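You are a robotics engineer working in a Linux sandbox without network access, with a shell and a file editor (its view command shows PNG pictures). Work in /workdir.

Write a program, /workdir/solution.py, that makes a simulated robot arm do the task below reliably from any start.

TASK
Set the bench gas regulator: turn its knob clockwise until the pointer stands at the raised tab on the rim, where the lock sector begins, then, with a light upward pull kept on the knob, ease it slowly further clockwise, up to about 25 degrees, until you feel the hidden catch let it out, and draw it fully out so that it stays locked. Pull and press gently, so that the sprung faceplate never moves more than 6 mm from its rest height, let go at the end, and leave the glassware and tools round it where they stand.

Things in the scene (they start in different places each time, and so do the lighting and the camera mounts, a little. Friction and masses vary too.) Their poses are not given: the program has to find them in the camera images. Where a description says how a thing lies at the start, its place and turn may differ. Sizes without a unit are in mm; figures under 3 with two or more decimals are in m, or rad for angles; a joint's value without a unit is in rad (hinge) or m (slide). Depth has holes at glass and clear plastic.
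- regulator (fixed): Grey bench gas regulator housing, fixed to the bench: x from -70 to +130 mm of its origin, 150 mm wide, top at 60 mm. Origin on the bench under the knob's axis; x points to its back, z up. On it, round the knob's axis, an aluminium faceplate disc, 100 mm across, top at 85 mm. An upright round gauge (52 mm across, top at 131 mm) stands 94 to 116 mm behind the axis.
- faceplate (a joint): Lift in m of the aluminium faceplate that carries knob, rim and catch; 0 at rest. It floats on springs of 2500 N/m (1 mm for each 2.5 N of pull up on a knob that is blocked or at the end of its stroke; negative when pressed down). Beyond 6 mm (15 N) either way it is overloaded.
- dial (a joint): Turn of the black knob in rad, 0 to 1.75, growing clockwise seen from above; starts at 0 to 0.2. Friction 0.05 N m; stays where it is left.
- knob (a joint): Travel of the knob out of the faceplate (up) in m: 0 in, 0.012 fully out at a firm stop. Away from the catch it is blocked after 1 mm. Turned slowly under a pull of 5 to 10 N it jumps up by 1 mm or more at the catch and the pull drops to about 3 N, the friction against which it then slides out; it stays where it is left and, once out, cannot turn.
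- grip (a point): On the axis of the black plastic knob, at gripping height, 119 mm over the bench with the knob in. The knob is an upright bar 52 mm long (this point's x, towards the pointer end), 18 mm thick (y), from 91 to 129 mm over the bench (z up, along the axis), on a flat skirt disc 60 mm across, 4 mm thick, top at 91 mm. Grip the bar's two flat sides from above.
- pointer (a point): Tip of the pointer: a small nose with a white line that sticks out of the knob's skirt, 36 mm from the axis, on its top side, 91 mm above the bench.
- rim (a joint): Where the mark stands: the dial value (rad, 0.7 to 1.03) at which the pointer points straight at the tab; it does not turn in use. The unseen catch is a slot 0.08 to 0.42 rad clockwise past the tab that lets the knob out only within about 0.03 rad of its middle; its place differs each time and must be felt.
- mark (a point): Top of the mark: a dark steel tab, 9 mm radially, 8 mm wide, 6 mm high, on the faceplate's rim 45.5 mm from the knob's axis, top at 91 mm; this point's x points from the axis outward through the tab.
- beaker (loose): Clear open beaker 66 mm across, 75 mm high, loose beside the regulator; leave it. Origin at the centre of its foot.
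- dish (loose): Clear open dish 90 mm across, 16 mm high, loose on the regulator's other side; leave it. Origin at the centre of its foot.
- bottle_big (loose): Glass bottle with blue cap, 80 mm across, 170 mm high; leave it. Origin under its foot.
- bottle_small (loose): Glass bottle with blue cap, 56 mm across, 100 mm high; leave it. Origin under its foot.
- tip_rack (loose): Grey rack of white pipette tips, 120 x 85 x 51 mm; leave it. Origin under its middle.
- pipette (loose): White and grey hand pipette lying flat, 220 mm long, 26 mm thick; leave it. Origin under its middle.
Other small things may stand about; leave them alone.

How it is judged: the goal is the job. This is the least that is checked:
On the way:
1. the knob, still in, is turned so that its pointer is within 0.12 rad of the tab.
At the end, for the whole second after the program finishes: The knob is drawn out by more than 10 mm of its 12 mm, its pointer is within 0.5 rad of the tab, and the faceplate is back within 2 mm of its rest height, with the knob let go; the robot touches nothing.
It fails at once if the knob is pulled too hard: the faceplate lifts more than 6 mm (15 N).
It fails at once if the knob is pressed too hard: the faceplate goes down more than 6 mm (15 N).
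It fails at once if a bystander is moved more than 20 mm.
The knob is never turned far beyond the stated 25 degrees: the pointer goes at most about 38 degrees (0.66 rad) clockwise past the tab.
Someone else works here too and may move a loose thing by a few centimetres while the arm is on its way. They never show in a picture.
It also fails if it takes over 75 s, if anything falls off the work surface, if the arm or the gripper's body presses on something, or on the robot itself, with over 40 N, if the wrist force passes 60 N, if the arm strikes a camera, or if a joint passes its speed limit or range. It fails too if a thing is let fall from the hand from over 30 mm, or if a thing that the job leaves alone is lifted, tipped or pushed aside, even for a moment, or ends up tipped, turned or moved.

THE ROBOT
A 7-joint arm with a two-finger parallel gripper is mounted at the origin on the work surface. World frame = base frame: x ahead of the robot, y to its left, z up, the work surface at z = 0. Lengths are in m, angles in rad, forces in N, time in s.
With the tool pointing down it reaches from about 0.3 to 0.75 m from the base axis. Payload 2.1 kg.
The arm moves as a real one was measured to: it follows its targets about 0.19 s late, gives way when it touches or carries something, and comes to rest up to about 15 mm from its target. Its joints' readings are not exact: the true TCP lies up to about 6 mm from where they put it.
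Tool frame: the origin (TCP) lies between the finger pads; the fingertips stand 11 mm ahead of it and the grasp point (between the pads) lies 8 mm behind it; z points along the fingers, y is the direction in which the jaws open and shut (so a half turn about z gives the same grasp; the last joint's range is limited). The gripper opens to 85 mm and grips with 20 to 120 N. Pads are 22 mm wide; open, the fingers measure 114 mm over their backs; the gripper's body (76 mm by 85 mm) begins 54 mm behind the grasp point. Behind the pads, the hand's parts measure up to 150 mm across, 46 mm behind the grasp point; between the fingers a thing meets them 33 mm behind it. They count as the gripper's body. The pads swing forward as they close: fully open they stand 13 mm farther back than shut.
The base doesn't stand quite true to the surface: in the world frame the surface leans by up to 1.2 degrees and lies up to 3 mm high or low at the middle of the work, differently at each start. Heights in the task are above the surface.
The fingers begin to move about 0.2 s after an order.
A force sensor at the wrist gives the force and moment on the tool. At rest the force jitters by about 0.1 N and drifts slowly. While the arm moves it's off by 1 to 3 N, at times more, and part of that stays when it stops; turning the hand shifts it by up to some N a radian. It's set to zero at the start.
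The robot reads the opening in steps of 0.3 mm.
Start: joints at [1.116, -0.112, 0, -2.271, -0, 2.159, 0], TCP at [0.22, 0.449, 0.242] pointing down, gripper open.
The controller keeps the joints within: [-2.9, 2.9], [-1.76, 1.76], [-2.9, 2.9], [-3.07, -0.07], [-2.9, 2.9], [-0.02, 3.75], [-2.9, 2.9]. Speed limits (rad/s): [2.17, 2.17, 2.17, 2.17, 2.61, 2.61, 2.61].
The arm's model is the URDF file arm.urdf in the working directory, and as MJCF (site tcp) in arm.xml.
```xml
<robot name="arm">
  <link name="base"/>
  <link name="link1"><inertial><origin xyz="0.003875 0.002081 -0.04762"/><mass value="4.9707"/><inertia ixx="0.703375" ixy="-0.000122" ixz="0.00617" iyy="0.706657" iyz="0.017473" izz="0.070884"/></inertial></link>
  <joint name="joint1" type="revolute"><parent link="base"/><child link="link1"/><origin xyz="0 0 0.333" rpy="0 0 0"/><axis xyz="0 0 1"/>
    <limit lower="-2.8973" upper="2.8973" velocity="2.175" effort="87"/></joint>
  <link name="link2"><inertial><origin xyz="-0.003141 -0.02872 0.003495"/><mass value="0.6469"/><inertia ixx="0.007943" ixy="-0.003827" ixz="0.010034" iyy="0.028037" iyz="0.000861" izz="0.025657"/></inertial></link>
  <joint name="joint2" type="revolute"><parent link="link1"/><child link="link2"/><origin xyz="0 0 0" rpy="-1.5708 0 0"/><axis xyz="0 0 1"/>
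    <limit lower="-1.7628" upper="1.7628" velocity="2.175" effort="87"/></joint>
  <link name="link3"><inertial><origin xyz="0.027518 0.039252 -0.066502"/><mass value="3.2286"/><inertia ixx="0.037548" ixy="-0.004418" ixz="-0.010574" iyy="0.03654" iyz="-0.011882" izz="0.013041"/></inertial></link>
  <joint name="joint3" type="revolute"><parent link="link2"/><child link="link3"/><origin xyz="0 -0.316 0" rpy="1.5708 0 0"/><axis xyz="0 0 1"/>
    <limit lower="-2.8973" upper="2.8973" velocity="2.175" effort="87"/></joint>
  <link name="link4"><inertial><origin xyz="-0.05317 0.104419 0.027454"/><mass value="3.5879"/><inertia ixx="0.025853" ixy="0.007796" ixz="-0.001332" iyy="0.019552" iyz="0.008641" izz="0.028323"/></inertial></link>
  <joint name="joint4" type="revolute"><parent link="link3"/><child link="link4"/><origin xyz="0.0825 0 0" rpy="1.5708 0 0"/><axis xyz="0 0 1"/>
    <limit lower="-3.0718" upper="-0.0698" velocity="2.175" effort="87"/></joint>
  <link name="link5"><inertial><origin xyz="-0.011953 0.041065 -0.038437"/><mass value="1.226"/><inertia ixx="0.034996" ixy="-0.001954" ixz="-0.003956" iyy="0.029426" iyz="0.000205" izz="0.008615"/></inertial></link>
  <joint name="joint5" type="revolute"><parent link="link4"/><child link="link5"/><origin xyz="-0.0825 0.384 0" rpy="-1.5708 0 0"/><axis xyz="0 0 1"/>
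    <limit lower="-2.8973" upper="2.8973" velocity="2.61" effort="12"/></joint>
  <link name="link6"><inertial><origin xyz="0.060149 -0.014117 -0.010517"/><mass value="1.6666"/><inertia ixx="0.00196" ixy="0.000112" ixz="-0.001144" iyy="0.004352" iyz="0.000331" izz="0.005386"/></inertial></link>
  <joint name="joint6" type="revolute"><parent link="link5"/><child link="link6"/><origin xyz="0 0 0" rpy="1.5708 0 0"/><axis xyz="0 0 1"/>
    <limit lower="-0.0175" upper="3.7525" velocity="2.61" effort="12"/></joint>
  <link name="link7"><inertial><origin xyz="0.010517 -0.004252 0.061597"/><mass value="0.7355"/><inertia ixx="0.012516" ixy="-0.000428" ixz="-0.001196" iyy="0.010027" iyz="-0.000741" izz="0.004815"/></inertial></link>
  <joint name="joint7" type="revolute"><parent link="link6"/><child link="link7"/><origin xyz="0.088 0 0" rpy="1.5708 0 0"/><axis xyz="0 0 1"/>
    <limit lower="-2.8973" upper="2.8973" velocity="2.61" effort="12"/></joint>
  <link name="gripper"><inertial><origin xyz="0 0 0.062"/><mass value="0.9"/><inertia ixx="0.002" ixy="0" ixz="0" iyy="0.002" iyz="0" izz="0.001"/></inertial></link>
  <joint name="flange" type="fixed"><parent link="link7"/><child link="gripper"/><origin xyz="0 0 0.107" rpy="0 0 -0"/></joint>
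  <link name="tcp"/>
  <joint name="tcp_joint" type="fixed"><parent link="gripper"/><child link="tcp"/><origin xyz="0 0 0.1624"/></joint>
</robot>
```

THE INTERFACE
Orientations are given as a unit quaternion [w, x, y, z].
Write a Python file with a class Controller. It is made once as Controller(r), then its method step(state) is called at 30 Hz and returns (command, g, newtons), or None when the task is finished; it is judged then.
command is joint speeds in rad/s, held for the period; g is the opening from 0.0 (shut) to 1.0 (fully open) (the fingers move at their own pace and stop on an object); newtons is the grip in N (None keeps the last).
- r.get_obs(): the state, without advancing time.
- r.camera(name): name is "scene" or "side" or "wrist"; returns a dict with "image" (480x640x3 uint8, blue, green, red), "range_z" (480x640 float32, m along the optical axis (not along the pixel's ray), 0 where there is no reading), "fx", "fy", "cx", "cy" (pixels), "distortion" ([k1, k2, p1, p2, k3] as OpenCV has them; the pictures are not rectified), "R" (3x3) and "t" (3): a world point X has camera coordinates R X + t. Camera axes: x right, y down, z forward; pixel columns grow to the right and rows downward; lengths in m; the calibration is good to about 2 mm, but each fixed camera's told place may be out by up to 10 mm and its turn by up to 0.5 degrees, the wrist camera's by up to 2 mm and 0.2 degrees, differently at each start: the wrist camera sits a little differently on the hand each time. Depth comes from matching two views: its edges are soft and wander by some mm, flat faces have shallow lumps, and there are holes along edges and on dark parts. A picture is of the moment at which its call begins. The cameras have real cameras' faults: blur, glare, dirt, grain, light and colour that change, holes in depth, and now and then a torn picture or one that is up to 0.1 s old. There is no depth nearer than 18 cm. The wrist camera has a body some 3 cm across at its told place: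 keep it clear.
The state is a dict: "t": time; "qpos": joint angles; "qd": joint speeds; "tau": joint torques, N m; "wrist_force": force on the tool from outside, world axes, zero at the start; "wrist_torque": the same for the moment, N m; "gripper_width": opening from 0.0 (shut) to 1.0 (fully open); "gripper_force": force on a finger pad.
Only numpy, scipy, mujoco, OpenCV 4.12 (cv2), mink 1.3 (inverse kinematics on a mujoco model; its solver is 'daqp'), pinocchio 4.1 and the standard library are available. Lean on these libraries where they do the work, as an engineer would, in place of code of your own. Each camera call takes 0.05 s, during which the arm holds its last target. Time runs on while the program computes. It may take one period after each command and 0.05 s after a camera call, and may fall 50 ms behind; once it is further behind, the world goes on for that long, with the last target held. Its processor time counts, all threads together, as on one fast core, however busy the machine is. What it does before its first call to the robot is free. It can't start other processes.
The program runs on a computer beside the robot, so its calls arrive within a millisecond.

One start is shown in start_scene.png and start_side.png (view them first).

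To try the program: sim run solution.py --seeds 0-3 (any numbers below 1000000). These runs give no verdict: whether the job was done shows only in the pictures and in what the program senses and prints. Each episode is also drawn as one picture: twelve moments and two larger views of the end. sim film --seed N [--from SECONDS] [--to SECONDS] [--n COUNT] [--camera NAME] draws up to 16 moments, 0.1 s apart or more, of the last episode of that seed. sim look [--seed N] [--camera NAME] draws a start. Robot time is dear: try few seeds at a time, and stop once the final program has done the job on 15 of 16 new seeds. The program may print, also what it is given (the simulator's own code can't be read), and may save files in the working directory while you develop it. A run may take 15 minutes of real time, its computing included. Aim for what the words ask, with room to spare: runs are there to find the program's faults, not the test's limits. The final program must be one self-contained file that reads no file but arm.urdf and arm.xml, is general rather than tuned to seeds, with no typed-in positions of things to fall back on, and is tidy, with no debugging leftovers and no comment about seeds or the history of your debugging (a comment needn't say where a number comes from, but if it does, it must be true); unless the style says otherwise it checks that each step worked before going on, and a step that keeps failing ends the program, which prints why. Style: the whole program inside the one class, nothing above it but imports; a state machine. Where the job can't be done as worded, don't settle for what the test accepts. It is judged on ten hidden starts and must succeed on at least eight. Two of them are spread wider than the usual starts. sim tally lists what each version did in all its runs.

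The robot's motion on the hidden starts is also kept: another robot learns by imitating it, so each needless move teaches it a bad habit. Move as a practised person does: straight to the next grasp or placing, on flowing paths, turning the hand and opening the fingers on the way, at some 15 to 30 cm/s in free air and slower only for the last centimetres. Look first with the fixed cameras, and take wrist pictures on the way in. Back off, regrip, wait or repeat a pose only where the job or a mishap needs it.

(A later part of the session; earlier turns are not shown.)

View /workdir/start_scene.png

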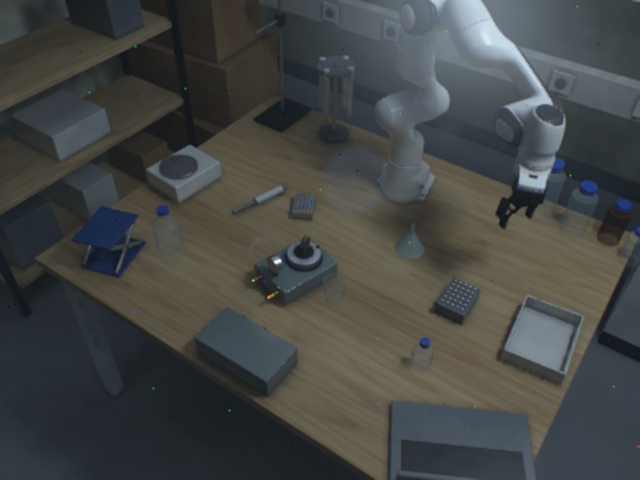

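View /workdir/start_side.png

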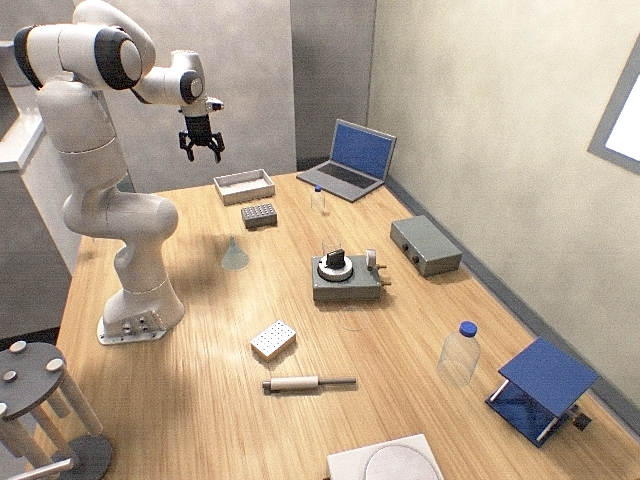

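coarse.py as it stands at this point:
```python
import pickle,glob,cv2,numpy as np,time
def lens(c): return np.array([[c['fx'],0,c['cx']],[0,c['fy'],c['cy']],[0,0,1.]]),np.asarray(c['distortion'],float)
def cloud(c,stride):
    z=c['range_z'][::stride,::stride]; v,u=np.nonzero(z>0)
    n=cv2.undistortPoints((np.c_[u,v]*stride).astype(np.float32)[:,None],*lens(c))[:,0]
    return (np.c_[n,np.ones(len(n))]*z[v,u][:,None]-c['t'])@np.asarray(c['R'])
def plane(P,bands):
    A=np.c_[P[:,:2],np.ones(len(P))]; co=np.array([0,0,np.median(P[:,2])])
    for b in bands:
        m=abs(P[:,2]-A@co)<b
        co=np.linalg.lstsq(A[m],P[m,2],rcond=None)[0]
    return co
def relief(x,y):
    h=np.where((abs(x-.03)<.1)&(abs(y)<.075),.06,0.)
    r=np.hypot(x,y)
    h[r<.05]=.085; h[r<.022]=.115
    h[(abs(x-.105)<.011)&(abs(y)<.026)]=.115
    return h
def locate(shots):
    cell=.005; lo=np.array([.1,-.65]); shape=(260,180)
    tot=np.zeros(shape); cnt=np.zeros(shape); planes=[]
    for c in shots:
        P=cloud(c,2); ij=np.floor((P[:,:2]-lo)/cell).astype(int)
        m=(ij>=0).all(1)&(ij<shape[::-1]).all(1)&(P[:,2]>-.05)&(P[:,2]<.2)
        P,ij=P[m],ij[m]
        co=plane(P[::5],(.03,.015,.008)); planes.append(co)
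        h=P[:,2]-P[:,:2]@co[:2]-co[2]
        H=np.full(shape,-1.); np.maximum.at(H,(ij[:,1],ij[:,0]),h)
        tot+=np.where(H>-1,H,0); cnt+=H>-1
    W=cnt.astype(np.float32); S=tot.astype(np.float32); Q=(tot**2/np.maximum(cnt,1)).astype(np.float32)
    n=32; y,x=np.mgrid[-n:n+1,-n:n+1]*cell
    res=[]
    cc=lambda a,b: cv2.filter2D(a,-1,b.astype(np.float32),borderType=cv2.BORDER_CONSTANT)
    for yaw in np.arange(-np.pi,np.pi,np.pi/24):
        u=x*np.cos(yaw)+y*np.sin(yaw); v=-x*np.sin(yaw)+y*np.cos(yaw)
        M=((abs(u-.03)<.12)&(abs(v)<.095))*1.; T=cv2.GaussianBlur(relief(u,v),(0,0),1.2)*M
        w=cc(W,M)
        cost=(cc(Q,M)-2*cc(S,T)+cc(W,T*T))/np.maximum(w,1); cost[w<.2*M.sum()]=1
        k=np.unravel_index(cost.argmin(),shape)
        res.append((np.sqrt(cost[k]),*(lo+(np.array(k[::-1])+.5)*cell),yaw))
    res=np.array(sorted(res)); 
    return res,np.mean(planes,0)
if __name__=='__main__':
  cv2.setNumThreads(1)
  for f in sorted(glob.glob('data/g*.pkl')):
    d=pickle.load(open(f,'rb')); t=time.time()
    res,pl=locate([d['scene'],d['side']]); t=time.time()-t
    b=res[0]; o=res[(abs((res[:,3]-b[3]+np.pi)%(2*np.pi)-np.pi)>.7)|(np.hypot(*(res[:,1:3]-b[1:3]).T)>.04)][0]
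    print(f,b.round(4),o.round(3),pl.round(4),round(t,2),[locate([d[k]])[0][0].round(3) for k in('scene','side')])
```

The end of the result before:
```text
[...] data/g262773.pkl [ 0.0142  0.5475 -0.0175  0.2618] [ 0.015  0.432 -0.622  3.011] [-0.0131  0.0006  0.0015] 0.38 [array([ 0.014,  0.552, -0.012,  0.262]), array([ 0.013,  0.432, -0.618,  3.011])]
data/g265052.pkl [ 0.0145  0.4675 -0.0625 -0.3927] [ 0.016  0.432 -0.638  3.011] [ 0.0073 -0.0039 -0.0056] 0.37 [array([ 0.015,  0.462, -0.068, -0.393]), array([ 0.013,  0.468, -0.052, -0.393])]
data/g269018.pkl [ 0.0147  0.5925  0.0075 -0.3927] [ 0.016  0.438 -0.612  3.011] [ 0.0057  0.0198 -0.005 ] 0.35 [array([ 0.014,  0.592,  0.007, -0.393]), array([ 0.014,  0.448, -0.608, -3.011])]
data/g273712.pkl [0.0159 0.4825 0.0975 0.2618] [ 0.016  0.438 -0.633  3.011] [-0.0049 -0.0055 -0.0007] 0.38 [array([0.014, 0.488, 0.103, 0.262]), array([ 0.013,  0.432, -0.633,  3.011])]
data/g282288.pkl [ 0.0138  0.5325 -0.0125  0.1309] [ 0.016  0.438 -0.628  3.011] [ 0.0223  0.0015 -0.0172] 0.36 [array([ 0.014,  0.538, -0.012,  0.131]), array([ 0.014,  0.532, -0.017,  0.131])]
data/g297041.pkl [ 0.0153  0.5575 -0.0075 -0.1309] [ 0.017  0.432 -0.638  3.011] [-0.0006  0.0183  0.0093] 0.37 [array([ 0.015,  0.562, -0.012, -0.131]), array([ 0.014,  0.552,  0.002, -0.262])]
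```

```bash
cd /workdir; cat > hover.py <<'E'
import numpy as np, pickle, mujoco, cv2
from scipy.spatial.transform import Rotation as Rot
E
sed -n '2,/return res,np.mean/p' coarse.py >> hover.py
sed -i 's/cost\[w<.2\*M.sum()\]=1/cost[w<.2*M.sum()]=1; cost[:50]=1/' hover.py
cat >> hover.py <<'E'
class Controller:
    def __init__(s,r):
        s.r=r; s.m=mujoco.MjModel.from_xml_path('arm.xml'); s.d=mujoco.MjData(s.m); s.gen=None; s.log=[]; s.pics=[]
    def fk(s,q):
        s.d.qpos[:]=q; mujoco.mj_kinematics(s.m,s.d); mujoco.mj_comPos(s.m,s.d)
        J=np.zeros((6,7)); mujoco.mj_jacSite(s.m,s.d,J[:3],J[3:],0)
        return s.d.site_xpos[0].copy(),s.d.site_xmat[0].reshape(3,3).copy(),J
    def go(s,x,g=1.):
        R=Rot.from_euler('z',x[3]).as_matrix()@np.diag([1,-1,-1]); q=s.q.copy()
        for _ in range(3):
            p,Rc,J=s.fk(q); e=np.r_[x[:3]-p,Rot.from_matrix(R@Rc.T).as_rotvec()]
            q+=np.linalg.pinv(J)@e
        v=(q-s.q)*30; s.q=q
        p,Rc,J=s.fk(s.st['qpos'])
        s.log.append(dict(s.st,ref=x.copy(),qt=q.copy(),p=p,R=Rc))
        return v,g,None
    def move(s,b,T,g=1.,pics=()):
        a=s.x.copy(); n=int(T*30)
        for i in range(1,n+1):
            u=i/n; s.x=a+(b-a)*(3*u*u-2*u**3)
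            if n-i in pics: s.pics.append((s.r.get_obs(),s.r.camera('wrist')))
            yield s.go(s.x,g)
    def run(s):
        s.q=s.st['qpos'].copy(); p,R,_=s.fk(s.q); s.x=np.r_[p,np.arctan2(R[1,0],R[0,0])]
        sh=[s.r.camera('scene'),s.r.camera('side')]
        res,pl=locate(sh); _,x,y,yaw=res[0]; print(res[0],pl)
        z0=pl@[x,y,1]
        yield from s.move(np.r_[x,y,z0+.23,yaw+.75],2.7,.6,(18,12,6,0))
        yield from s.move(s.x,.7,.6,(0,))
        yield from s.move(np.r_[x,y,z0+.165,yaw+.75],1.,.6,(15,0))
        yield from s.move(s.x,1.,.6,(0,))
        yield from s.move(s.x-[0,0,0,1.2],2,.6)
        yield from s.move(s.x,.7,.6,(0,))
        k=int(abs(sh[0]['t'][0])*1e6); print(k)
        pickle.dump(dict(log=s.log,pics=s.pics,res=res[0],pl=pl),open(f'data/h{k}.pkl','wb'))
    def step(s,st):
        s.st=st
        if s.gen is None: s.gen=s.run()
        return next(s.gen,None)
E
sim run hover.py --seeds 2-5
cat > v3.py <<'E'
import pickle,glob,cv2,numpy as np
rows=[]
for f in sorted(glob.glob('data/h*.pkl')):
    d=pickle.load(open(f,'rb'))
    rows.append(np.hstack([cv2.resize(d['pics'][i][1]['image'],(480,360)) for i in(0,2,4,7)]))
cv2.imwrite('pics/w.png',np.vstack(rows))
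E
python v3.py; python -c "import matplotlib"
```

View /workdir/pics/w.png

```text
seed 2: ran (10.33 s, 0.38 s of it while the program computed)
  peaks (forces smoothed over 0.04 s; joint_speed as a share of its limit): {'wrist_N': 1.25, 'joint_speed': 0.33}
  printed:
    [ 0.01472553  0.5925      0.0075     -0.39269908] [ 0.00574872  0.01978023 -0.00502983]
    269018
seed 3: ran (10.32 s, 0.38 s of it while the program computed)
  peaks (forces smoothed over 0.04 s; joint_speed as a share of its limit): {'wrist_N': 1.3, 'joint_speed': 0.34}
  printed:
    [ 0.01375114  0.5325     -0.0125      0.13089969] [ 0.02226106  0.00153235 -0.0172306 ]
    282288
seed 4: ran (10.32 s, 0.38 s of it while the program computed)
  peaks (forces smoothed over 0.04 s; joint_speed as a share of its limit): {'wrist_N': 1.04, 'joint_speed': 0.34}
  printed:
    [ 0.01323021  0.5275      0.1025     -0.39269908] [-0.01698703 -0.00213204  0.01511793]
    234961
seed 5: ran (10.32 s, 0.38 s of it while the program computed)
  peaks (forces smoothed over 0.04 s; joint_speed as a share of its limit): {'wrist_N': 1.26, 'joint_speed': 0.33}
  printed:
    [ 0.01531453  0.5575     -0.0075     -0.13089969] [-0.00063172  0.0183413   0.00926696]
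    297041
seed 2 drawn, picture: /workdir/pics/film_16_2.png
seed 3 drawn, picture: /workdir/pics/film_16_3.png
seed 4 drawn, picture: /workdir/pics/film_16_4.png
seed 5 drawn, picture: /workdir/pics/film_16_5.png
4 run
Traceback (most recent call last):
  File "<string>", line 1, in <module>
    import matplotlib
ModuleNotFoundError: No module named 'matplotlib'
```

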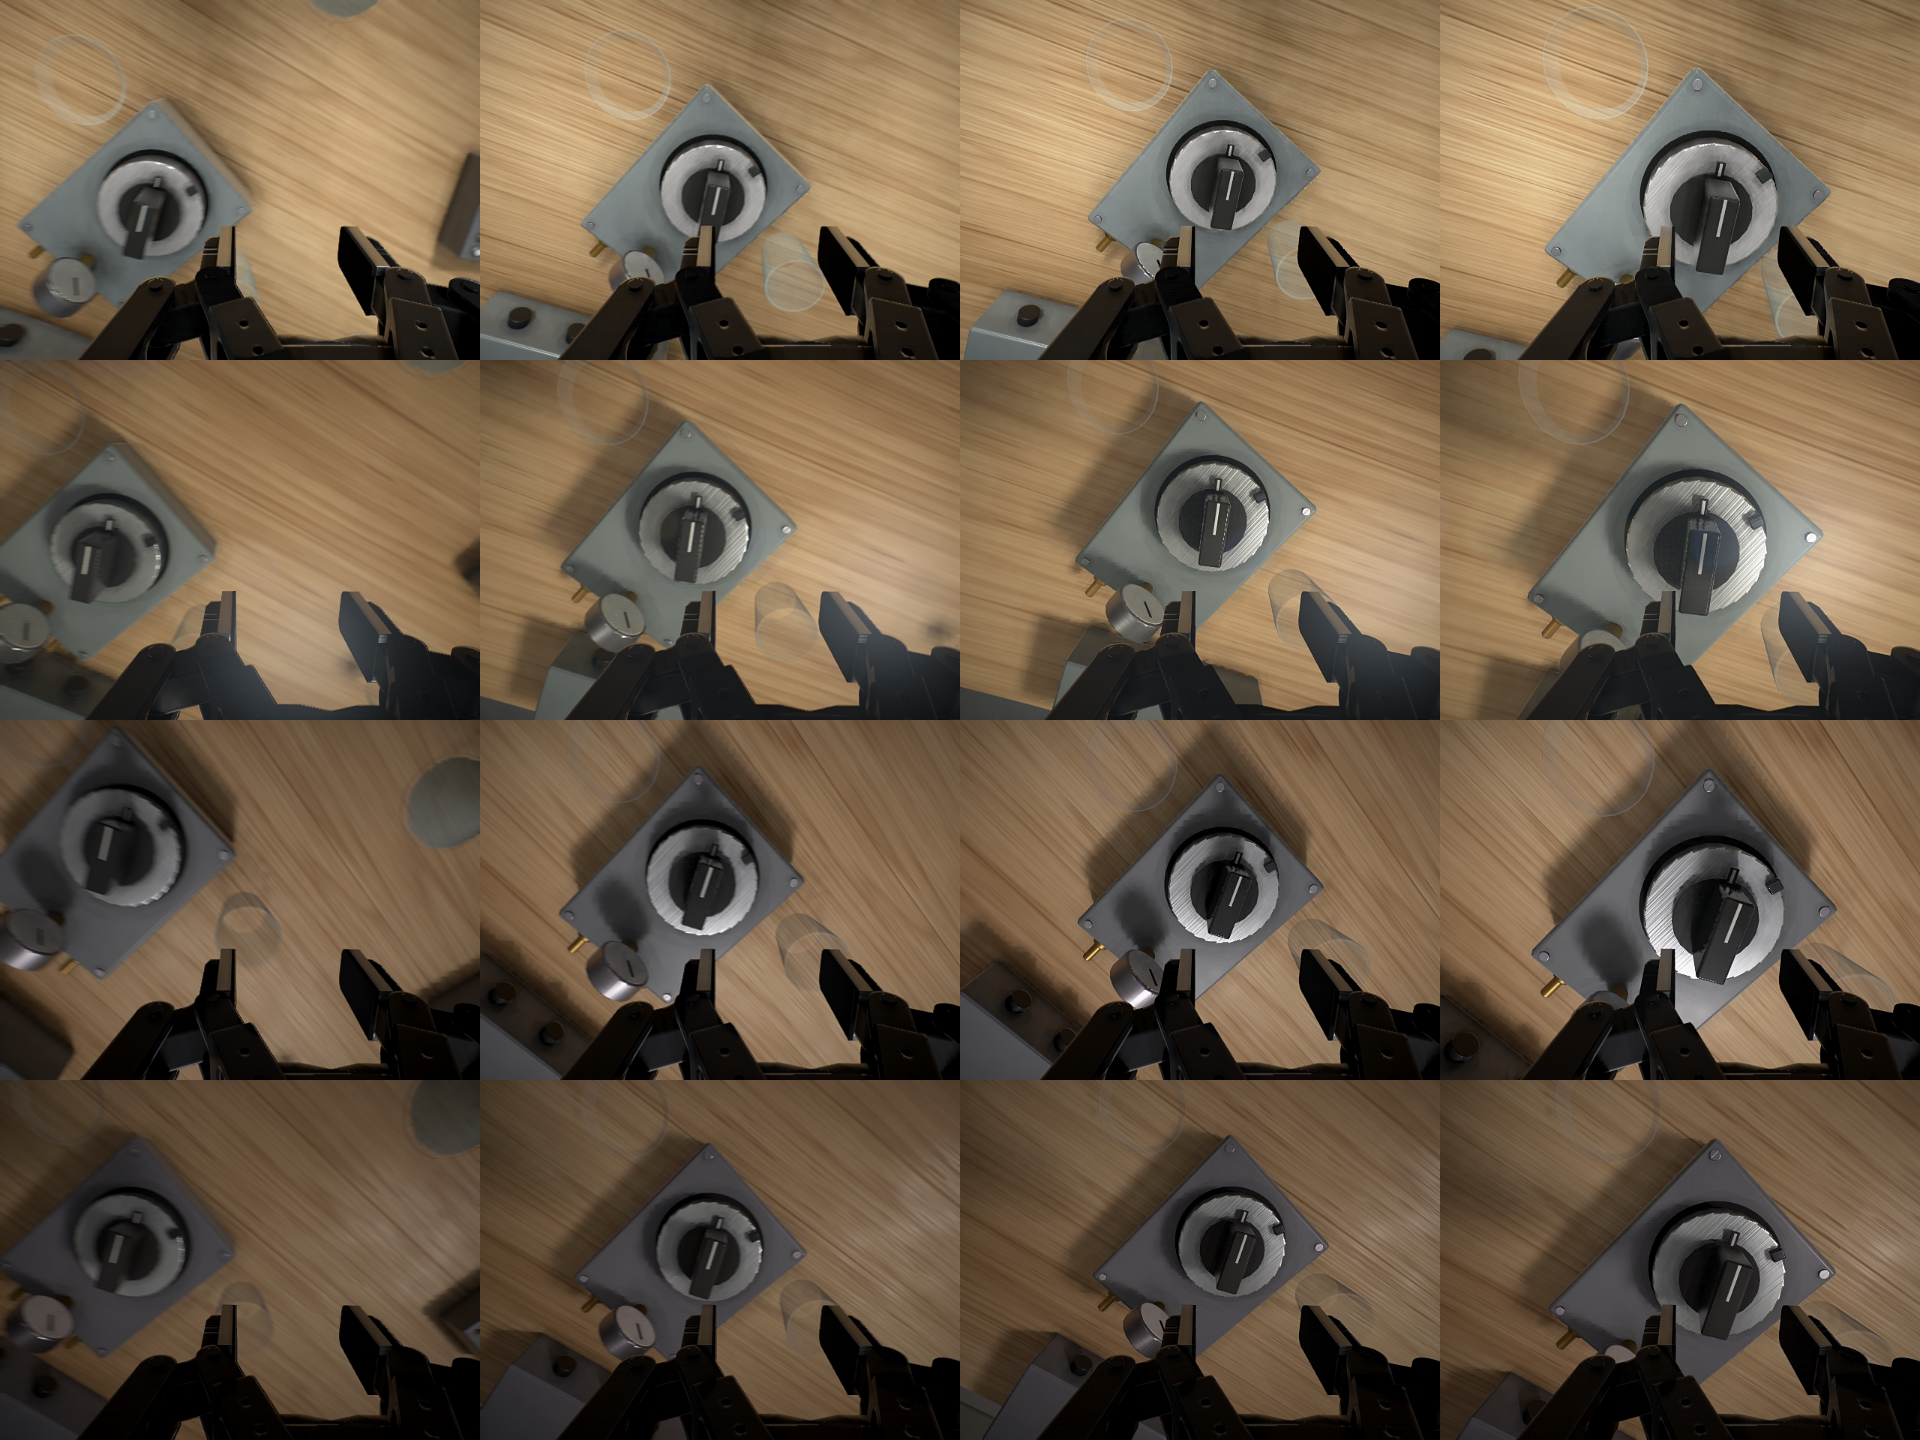

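```bash
cd /workdir; cat > v4.py <<'E'
import pickle,glob,cv2,numpy as np
from coarse import *
from scipy.spatial.transform import Rotation as Rot
np.set_printoptions(precision=4,suppress=True,linewidth=200)
def proj(c,P):
    X=P@np.asarray(c['R']).T+c['t']; n=X[...,:2]/X[...,2:]; n=n*(1+c['distortion'][0]*(n**2).sum(-1,keepdims=True))
    return (n*[c['fx'],c['fy']]+[c['cx'],c['cy']]).astype(np.float32)
rows=[]
for f in sorted(glob.glob('data/h*.pkl')):
    d=pickle.load(open(f,'rb')); _,x,y,yaw=d['res']; o=[]
    for i,(st,c) in enumerate(d['pics']):
        P=cloud(c,2); r=np.hypot(P[:,0]-x,P[:,1]-y)
        co=plane(P[(r<.25)&(P[:,2]<.03)],(.01,.004)); h=P[:,2]-P[:,:2]@co[:2]-co[2]
        print(f,i,co[:2],co@[x,y,1], [round(float(np.median(h[(r<.09)&(abs(h-k)<.008)])),4) for k in(.06,.085,.129)], d['pl']@[x,y,1])
        if i in(3,7):
            v,u=np.mgrid[-240:240,-240:240]*.0003
            uv=proj(c,np.dstack([x+u,y-v,0*u+co@[x,y,1]+.085]))
            im=cv2.remap(c['image'],uv,None,1); o.append((255*(im/255.)**.6).astype(np.uint8))
            z=cv2.remap(c['range_z'],uv,None,0); cam=-np.array(c['R']).T@c['t']
            W=np.dstack([x+u,y-v,0*u+co@[x,y,1]+.085]); zz=(W@np.array(c['R']).T+c['t'])[...,2]
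            H=cam[2]+(W[...,2]-cam[2])*z/zz-co@[x,y,1]
            cm=cv2.applyColorMap(np.clip((H-.05)/.085*255,0,255).astype(np.uint8),cv2.COLORMAP_TURBO); cm[z==0]=0; o.append(cm)
    rows.append(np.hstack(o))
cv2.imwrite('pics/w.png',np.vstack(rows))
for l in d['log'][::5]:
    print(round(l['t'],2),l['ref'],((l['p']-l['ref'][:3])*1e3).round(1),(Rot.from_matrix(l['R']@(Rot.from_euler('z',l['ref'][3]).as_matrix()@np.diag([1,-1,-1])).T).as_rotvec()*1e3).round(0),((l['qpos']-l['qt'])*1e3).round(1),l['wrist_force'].round(2),l['wrist_torque'].round(2),round(l['gripper_width'],3))
E
python v4.py 2>&1 | grep -v -i warn
```

View /workdir/pics/w.png

```text
data/h234961.pkl 0 [ 0.0015 -0.013 ] 0.005617583890327993 [0.0601, 0.0852, 0.1287] 0.005938734608972986
data/h234961.pkl 1 [ 0.0003 -0.0138] 0.004981717589691286 [0.0601, 0.0855, 0.1289] 0.005938734608972986
data/h234961.pkl 2 [-0.0006 -0.0145] 0.004563902616092445 [0.0601, 0.0853, 0.1288] 0.005938734608972986
data/h234961.pkl 3 [-0.0011 -0.0148] 0.004270651972394119 [0.0601, 0.0853, 0.1287] 0.005938734608972986
data/h234961.pkl 4 [-0.0015 -0.0151] 0.004170193798445177 [0.0601, 0.0853, 0.1289] 0.005938734608972986
data/h234961.pkl 5 [-0.0015 -0.0149] 0.004148863798540463 [0.0601, 0.0853, 0.1288] 0.005938734608972986
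data/h234961.pkl 6 [-0.0019 -0.0136] 0.004201667449559043 [0.0601, 0.0854, 0.1289] 0.005938734608972986
data/h234961.pkl 7 [-0.0022 -0.0133] 0.0041675289921910205 [0.0601, 0.0853, 0.1289] 0.005938734608972986
data/h234961.pkl 8 [-0.0042 -0.0152] 0.004053452677404678 [0.0601, 0.0852, 0.1289] 0.005938734608972986
data/h269018.pkl 0 [0.0126 0.0046] 0.004601549849619838 [0.0598, 0.0851, 0.1287] -0.001475358604694468
data/h269018.pkl 1 [0.0106 0.0041] 0.0038649019055625993 [0.0599, 0.0854, 0.1288] -0.001475358604694468
data/h269018.pkl 2 [0.0096 0.0038] 0.003543927612331406 [0.0599, 0.0853, 0.129] -0.001475358604694468
data/h269018.pkl 3 [0.009  0.0037] 0.003308836634959033 [0.0599, 0.0854, 0.1289] -0.001475358604694468
data/h269018.pkl 4 [0.0086 0.0035] 0.0032568706254712384 [0.0599, 0.0854, 0.1289] -0.001475358604694468
data/h269018.pkl 5 [0.0083 0.0036] 0.0031882825129809053 [0.0599, 0.0854, 0.1288] -0.001475358604694468
data/h269018.pkl 6 [0.0081 0.0047] 0.0031991419419210854 [0.0599, 0.0854, 0.1289] -0.001475358604694468
data/h269018.pkl 7 [0.008  0.0049] 0.003170222253784884 [0.0599, 0.0854, 0.1288] -0.001475358604694468
data/h269018.pkl 8 [0.0082 0.004 ] 0.0029873122437193795 [0.0599, 0.0853, 0.1289] -0.001475358604694468
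data/h282288.pkl 0 [ 0.032  -0.0045] 0.004782683939319644 [0.0599, 0.0851, 0.1285] -0.005395742479680478
data/h282288.pkl 1 [ 0.0308 -0.0045] 0.004198231794902741 [0.06, 0.0851, 0.1285] -0.005395742479680478
data/h282288.pkl 2 [ 0.0289 -0.0052] 0.0035152373425998123 [0.0599, 0.0851, 0.1286] -0.005395742479680478
data/h282288.pkl 3 [ 0.0281 -0.0053] 0.0031829323961841283 [0.06, 0.0851, 0.1286] -0.005395742479680478
data/h282288.pkl 4 [ 0.0276 -0.0055] 0.003076242800769272 [0.06, 0.0851, 0.1284] -0.005395742479680478
data/h282288.pkl 5 [ 0.0275 -0.0051] 0.0030181827339199364 [0.06, 0.085, 0.1285] -0.005395742479680478
data/h282288.pkl 6 [ 0.0268 -0.0036] 0.0029198840584468092 [0.0599, 0.0851, 0.1286] -0.005395742479680478
data/h282288.pkl 7 [ 0.0265 -0.0034] 0.002847752534503133 [0.06, 0.0851, 0.1284] -0.005395742479680478
data/h282288.pkl 8 [ 0.0245 -0.0058] 0.0027715769445281636 [0.06, 0.0851, 0.1281] -0.005395742479680478
data/h297041.pkl 0 [0.0094 0.0068] 0.0050380048646559185 [0.0598, 0.0847, 0.128] 0.008777213606152998
data/h297041.pkl 1 [0.0076 0.0062] 0.004339225650209228 [0.0597, 0.0848, 0.1281] 0.008777213606152998
data/h297041.pkl 2 [0.0064 0.0058] 0.003892932068943427 [0.0598, 0.0847, 0.128] 0.008777213606152998
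data/h297041.pkl 3 [0.0054 0.0055] 0.00357463644745716 [0.0598, 0.0848, 0.1281] 0.008777213606152998
data/h297041.pkl 4 [0.0052 0.0056] 0.0035066712620223065 [0.0597, 0.0848, 0.1281] 0.008777213606152998
data/h297041.pkl 5 [0.0048 0.0057] 0.003416678197543146 [0.0598, 0.0848, 0.128] 0.008777213606152998
data/h297041.pkl 6 [0.0044 0.0069] 0.0032023407225844113 [0.0598, 0.0847, 0.1281] 0.008777213606152998
data/h297041.pkl 7 [0.0043 0.0073] 0.0031204096306261682 [0.0598, 0.0848, 0.1281] 0.008777213606152998
data/h297041.pkl 8 [0.0034 0.0066] 0.002900270810002845 [0.0598, 0.0847, 0.1282] 0.008777213606152998
0.0 [0.22   0.4494 0.2431 1.1158] [-0.2  0.2  0. ] [ 2. -1.  0.] [ 0.2 -0.9  0.2 -1.4  0.   2.4  0.2] [0. 0. 0.] [-0.    0.    0.01] 0.999
0.64 [0.2251 0.4425 0.243  1.1082] [-5.2  7.1  0.1] [ 2. -1.  8.] [ 7.5 10.5  8.1 11.6  1.2  0.8  7.2] [-0.12 -0.   -0.03] [0.01 0.01 0.02] 0.999
0.81 [0.2368 0.4266 0.2429 1.091 ] [-13.7  21.4   0.2] [ 2. -0. 18.] [22.2 35.4 21.6 39.4  4.8 -2.3 23.4] [-0.26  1.32 -0.55] [0.04 0.06 0.03] 0.804
0.97 [0.2542 0.4031 0.2426 1.0655] [-19.7  36.4  -1.1] [-0.  3. 22.] [35.8 66.4 34.5 70.  12.1 -5.5 41.2] [-1.46  2.19  0.91] [ 0.12  0.02 -0.  ] 0.6
1.14 [0.2762 0.3734 0.2424 1.0331] [-23.8  46.7  -2.5] [-3.  9. 27.] [46.2 85.2 45.3 85.2 23.9 -8.  49.2] [-1.07  1.24  2.21] [ 0.08 -0.    0.01] 0.6
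1.31 [0.3019 0.3385 0.242  0.9953] [-26.6  53.1  -2.3] [-4. 11. 33.] [55.5 87.2 54.9 84.9 32.9 -9.  56. ] [-0.96  2.54 -0.57] [ 0.04 -0.02  0.  ] 0.6
1.48 [0.3304 0.3    0.2417 0.9534] [-29.   56.9  -1.4] [-5. 11. 37.] [63.5 76.2 63.7 72.2 38.8 -9.  63.3] [ 1.21  0.2  -0.66] [ 0.03 -0.02 -0.01] 0.6
1.64 [0.3606 0.259  0.2413 0.9088] [-30.9  58.6  -0.7] [-4. 10. 41.] [68.3 55.8 70.8 50.4 40.9 -8.6 70.2] [ 1.19  1.94 -0.96] [ 0.03 -0.02 -0.  ] 0.6
1.81 [0.3918 0.2168 0.2409 0.863 ] [-32.4  58.6  -0.2] [-3. 10. 42.] [68.2 28.8 75.7 23.1 37.3 -8.4 76.1] [ 0.03 -1.12  0.28] [ 0.02 -0.06 -0.02] 0.6
1.98 [0.4229 0.1748 0.2405 0.8173] [-34.4  56.7  -0.3] [-1. 10. 43.] [62.9 -2.6 77.9 -8.4 27.4 -8.6 81. ] [ 0.48 -1.8   1.78] [-0.01 -0.05  0.  ] 0.6
2.14 [0.4529 0.1342 0.2401 0.7731] [-39.6  52.6  -0.7] [ 4. 13. 42.] [ 54.3 -44.9  76.7 -49.9  10.6  -8.4  85.5] [-0.88  0.43  0.09] [-0.03 -0.04 -0.02] 0.6
2.31 [0.4809 0.0963 0.2398 0.7319] [-42.2  49.    2.3] [15.  9. 40.] [ 45.4 -87.4  71.3 -82.6 -10.7  -6.5  88.9] [-0.01 -2.42  0.5 ] [-0.05 -0.03 -0.01] 0.6
2.48 [0.5059 0.0623 0.2394 0.695 ] [-40.5  42.9   4.2] [12.  2. 38.] [  39.4 -111.9   61.6 -100.8  -42.3   -1.8   92.9] [ 1.03 -2.05  0.61] [-0.05 -0.01  0.  ] 0.6
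2.69 [0.5271 0.0337 0.2392 0.6639] [-30.3  26.8   4. ] [ 0. -4. 27.] [  29.1 -102.8   37.8  -91.7  -64.     5.9   79. ] [ 2.16 -0.91  1.11] [-0.13 -0.08 -0.02] 0.6
2.91 [0.5433 0.0117 0.239  0.64  ] [-23.5  21.3   2.9] [-2. -7. 20.] [ 27.4 -88.2  25.8 -81.7 -62.6  15.1  68.8] [ 1.94 -1.34 -0.02] [-0.07 -0.07 -0.03] 0.6
3.12 [ 0.5538 -0.0025  0.2388  0.6245] [-15.4  13.8   1.9] [ -5. -12.  11.] [ 21.6 -66.2  15.  -64.5 -51.8  22.8  52.9] [ 1.44 -1.73  0.44] [-0.01 -0.01 -0.01] 0.6
3.29 [ 0.5575 -0.0075  0.2388  0.6191] [-8.6  6.8  1.1] [ -8. -15.   4.] [ 13.4 -44.7   8.4 -46.4 -40.1  25.9  38.6] [ 0.61 -0.27  1.96] [-0.03  0.02 -0.01] 0.6
3.51 [ 0.5575 -0.0075  0.2388  0.6191] [-1.  -0.2 -0. ] [-11. -17.  -4.] [  3.8 -18.    3.2 -22.8 -25.5  25.9  23.9] [ 1.05 -0.08 -0.26] [-0.03  0.01 -0.01] 0.6
3.67 [ 0.5575 -0.0075  0.2388  0.6191] [ 0.4 -0.4 -0.5] [-13. -17.  -5.] [  3.3 -12.1   3.1 -18.1 -23.4  25.9  23.2] [ 1.01  0.39 -0.3 ] [ 0.03  0.02 -0.02] 0.6
3.84 [ 0.5575 -0.0075  0.2388  0.6191] [ 0.7 -0.4 -0.5] [-13. -17.  -5.] [  3.3 -11.4   3.1 -17.4 -23.2  25.9  23.2] [ 0.92 -0.17 -0.22] [ 0.01  0.02 -0.  ] 0.6
4.01 [ 0.5575 -0.0075  0.2388  0.6191] [ 0.7 -0.4 -0.4] [-13. -17.  -5.] [  3.3 -11.4   3.1 -17.2 -23.2  25.9  23.2] [ 1.04 -0.1  -0.02] [ 0.02  0.03 -0.  ] 0.6
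4.22 [ 0.5575 -0.0075  0.2356  0.6191] [ 0.7 -0.4  2.7] [-13. -17.  -5.] [  3.8 -15.6   2.9 -13.  -26.3  18.4  25.4] [ 0.93 -0.19  0.01] [ 0.01  0.02 -0.02] 0.6
4.39 [ 0.5575 -0.0075  0.2247  0.6191] [ 0.6 -0.  12.9] [-12. -16.  -5.] [  5.8 -28.9   2.    1.  -35.6  -7.4  32.3] [ 1.21 -0.11  0.7 ] [0.01 0.02 0.  ] 0.6
4.56 [ 0.5575 -0.0075  0.2095  0.6191] [-0.3  0.6 22.8] [-11.  -7.  -5.] [  8.5 -39.7  -0.2  19.  -44.1 -43.1  38.8] [0.92 0.26 0.42] [ 0.01 -0.02 -0.  ] 0.6
4.78 [ 0.5575 -0.0075  0.1936  0.6191] [-1.1  0.6 23.4] [-13.   7.  -4.] [ 10.4 -35.3  -3.8  28.5 -45.5 -62.2  39.9] [-0.19 -0.   -0.04] [ 0.02 -0.04 -0.02] 0.6
4.94 [ 0.5575 -0.0075  0.1805  0.6191] [-0.6  0.3 22.6] [-14.   8.  -4.] [ 13.  -33.8  -7.9  27.8 -46.2 -61.2  40.3] [ 0.25  0.99 -0.25] [ 0.02 -0.03 -0.01] 0.6
5.11 [ 0.5575 -0.0075  0.174   0.6191] [-0.9 -0.4 14.8] [-14.   9.  -5.] [ 13.8 -21.2 -10.5  19.5 -37.4 -44.7  33.6] [ 1.64  1.25 -0.27] [ 0.02 -0.03 -0.01] 0.6
5.33 [ 0.5575 -0.0075  0.1738  0.6191] [-1.  -1.4  3.8] [-18.  13.  -5.] [ 12.7   0.3 -10.6  12.6 -23.7 -24.6  23.7] [ 1.76  0.21 -0.6 ] [ 0.02 -0.05 -0.02] 0.6
5.49 [ 0.5575 -0.0075  0.1738  0.6191] [-0.9 -1.5  2.7] [-18.  13.  -5.] [ 12.6   3.  -10.6  12.6 -21.7 -22.8  22.5] [ 1.31  0.04 -0.25] [ 0.03 -0.05 -0.02] 0.6
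5.66 [ 0.5575 -0.0075  0.1738  0.6191] [-0.8 -1.6  2.7] [-18.  13.  -5.] [ 12.3   3.  -10.6  12.6 -21.4 -22.5  22.2] [ 1.3  -0.15 -0.28] [ 0.02 -0.07 -0.02] 0.6
5.83 [ 0.5575 -0.0075  0.1738  0.6191] [-0.8 -1.7  2.7] [-17.  13.  -5.] [ 12.2   3.  -10.6  12.6 -21.3 -22.4  22.1] [ 1.36 -0.1  -0.14] [ 0.02 -0.04 -0.02] 0.6
5.99 [ 0.5575 -0.0075  0.1738  0.6191] [-0.8 -1.7  2.7] [-17.  13.  -5.] [ 12.2   3.  -10.6  12.6 -21.3 -22.4  22.1] [ 1.41 -0.13 -0.21] [ 0.03 -0.07 -0.02] 0.6
6.16 [ 0.5575 -0.0075  0.1738  0.6191] [-0.8 -1.7  2.7] [-17.  13.  -5.] [ 12.2   3.  -10.6  12.6 -21.3 -22.4  22.1] [ 1.38 -0.11 -0.13] [ 0.03 -0.05 -0.01] 0.6
6.38 [ 0.5575 -0.0075  0.1738  0.6038] [-0.8 -1.7  2.7] [-17.  13.  10.] [ 10.8   2.9  -9.2  12.6 -21.7 -22.4   7.1] [ 1.33 -0.06 -0.22] [ 0.01 -0.06 -0.01] 0.6
6.54 [ 0.5575 -0.0075  0.1738  0.5462] [-0.7 -1.5  2.7] [-15.  13.  65.] [  5.2   2.2  -3.7  12.6 -20.7 -22.3 -49.4] [ 1.59  0.05 -0.4 ] [ 0.03 -0.06 -0.02] 0.6
6.71 [ 0.5575 -0.0075  0.1738  0.4536] [-0.7 -1.4  2.7] [-11.  13. 126.] [  -4.4    1.1    5.1   12.5  -18.9  -22.  -112.2] [ 1.05 -0.11  0.41] [ 0.   -0.05  0.  ] 0.6
6.88 [ 0.5575 -0.0075  0.1738  0.3343] [-0.7 -1.1  2.7] [-10.  13. 169.] [ -15.6   -0.4   16.5   12.4  -20.1  -21.7 -154.3] [ 1.72  1.01 -0.63] [ 0.02 -0.06 -0.03] 0.6
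7.04 [ 0.5575 -0.0075  0.1738  0.1967] [-0.6 -1.8  2.8] [ -8.  13. 198.] [ -28.5   -2.2   28.1   12.3  -21.9  -21.3 -183.9] [2.43 0.25 0.11] [ 0.02 -0.04 -0.03] 0.6
7.21 [ 0.5575 -0.0075  0.1738  0.0491] [-0.5 -3.   3.3] [ -7.  12. 216.] [ -37.    -4.2   34.3   12.2  -23.2  -20.9 -202.7] [1.06 0.41 0.48] [ 0.01 -0.06 -0.04] 0.6
7.38 [ 0.5575 -0.0075  0.1738 -0.1002] [-0.3 -3.   3.8] [ -6.  10. 222.] [ -39.1   -5.8   36.2   12.   -24.2  -20.4 -208.8] [ 2.84 -0.63 -0.12] [ 0.01 -0.08 -0.07] 0.6
7.54 [ 0.5575 -0.0075  0.1738 -0.2428] [-0.2 -2.7  3.8] [ -7.  10. 218.] [ -38.6   -6.2   36.4   11.9  -24.8  -19.9 -203.1] [ 1.55 -1.28  0.49] [ 0.03 -0.06 -0.06] 0.6
7.71 [ 0.5575 -0.0075  0.1738 -0.3704] [-0.2 -2.7  3.6] [ -7.  10. 201.] [ -37.1   -5.9   35.1   11.8  -24.9  -19.5 -186.5] [ 2.9  -1.48 -0.15] [ 0.   -0.07 -0.09] 0.6
7.88 [ 0.5575 -0.0075  0.1738 -0.4747] [-0.2 -2.7  3.5] [ -8.  10. 174.] [ -34.4   -5.4   32.4   11.7  -24.5  -19.1 -159. ] [ 2.83 -2.08 -0.04] [ 0.01 -0.08 -0.09] 0.6
8.04 [ 0.5575 -0.0075  0.1738 -0.5473] [-0.1 -2.8  3.4] [ -8.  10. 134.] [ -30.4   -4.8   28.2   11.6  -23.6  -18.8 -120.4] [ 3.53 -0.23 -0.3 ] [ 0.  -0.1 -0.1] 0.6
8.21 [ 0.5575 -0.0075  0.1738 -0.5799] [-0.1 -2.8  3.4] [-9.  9. 84.] [-25.   -3.8  22.7  11.6 -22.1 -18.6 -70.7] [ 2.86 -1.46 -0.24] [-0.01 -0.1  -0.12] 0.6
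8.38 [ 0.5575 -0.0075  0.1738 -0.5809] [-0.1 -2.8  3.3] [-9.  9. 38.] [-20.1  -2.8  17.7  11.5 -20.7 -18.6 -26.2] [ 3.17 -1.8  -0.43] [-0.01 -0.11 -0.12] 0.6
8.54 [ 0.5575 -0.0075  0.1738 -0.5809] [-0.1 -2.8  3.2] [-9.  9. 24.] [-18.7  -2.4  16.2  11.5 -20.  -18.6 -12.9] [ 3.13 -1.23 -0.07] [ 0.   -0.11 -0.12] 0.6
8.71 [ 0.5575 -0.0075  0.1738 -0.5809] [-0.1 -2.9  3.2] [-9.  9. 21.] [-18.6  -2.3  15.8  11.5 -19.7 -18.6 -10.1] [ 3.24 -1.61 -0.  ] [ 0.   -0.11 -0.12] 0.6
8.88 [ 0.5575 -0.0075  0.1738 -0.5809] [-0.1 -2.9  3.2] [-9.  9. 20.] [-18.6  -2.3  15.8  11.5 -19.6 -18.6  -9.4] [ 2.99 -1.49  0.13] [-0.   -0.12 -0.13] 0.6
```

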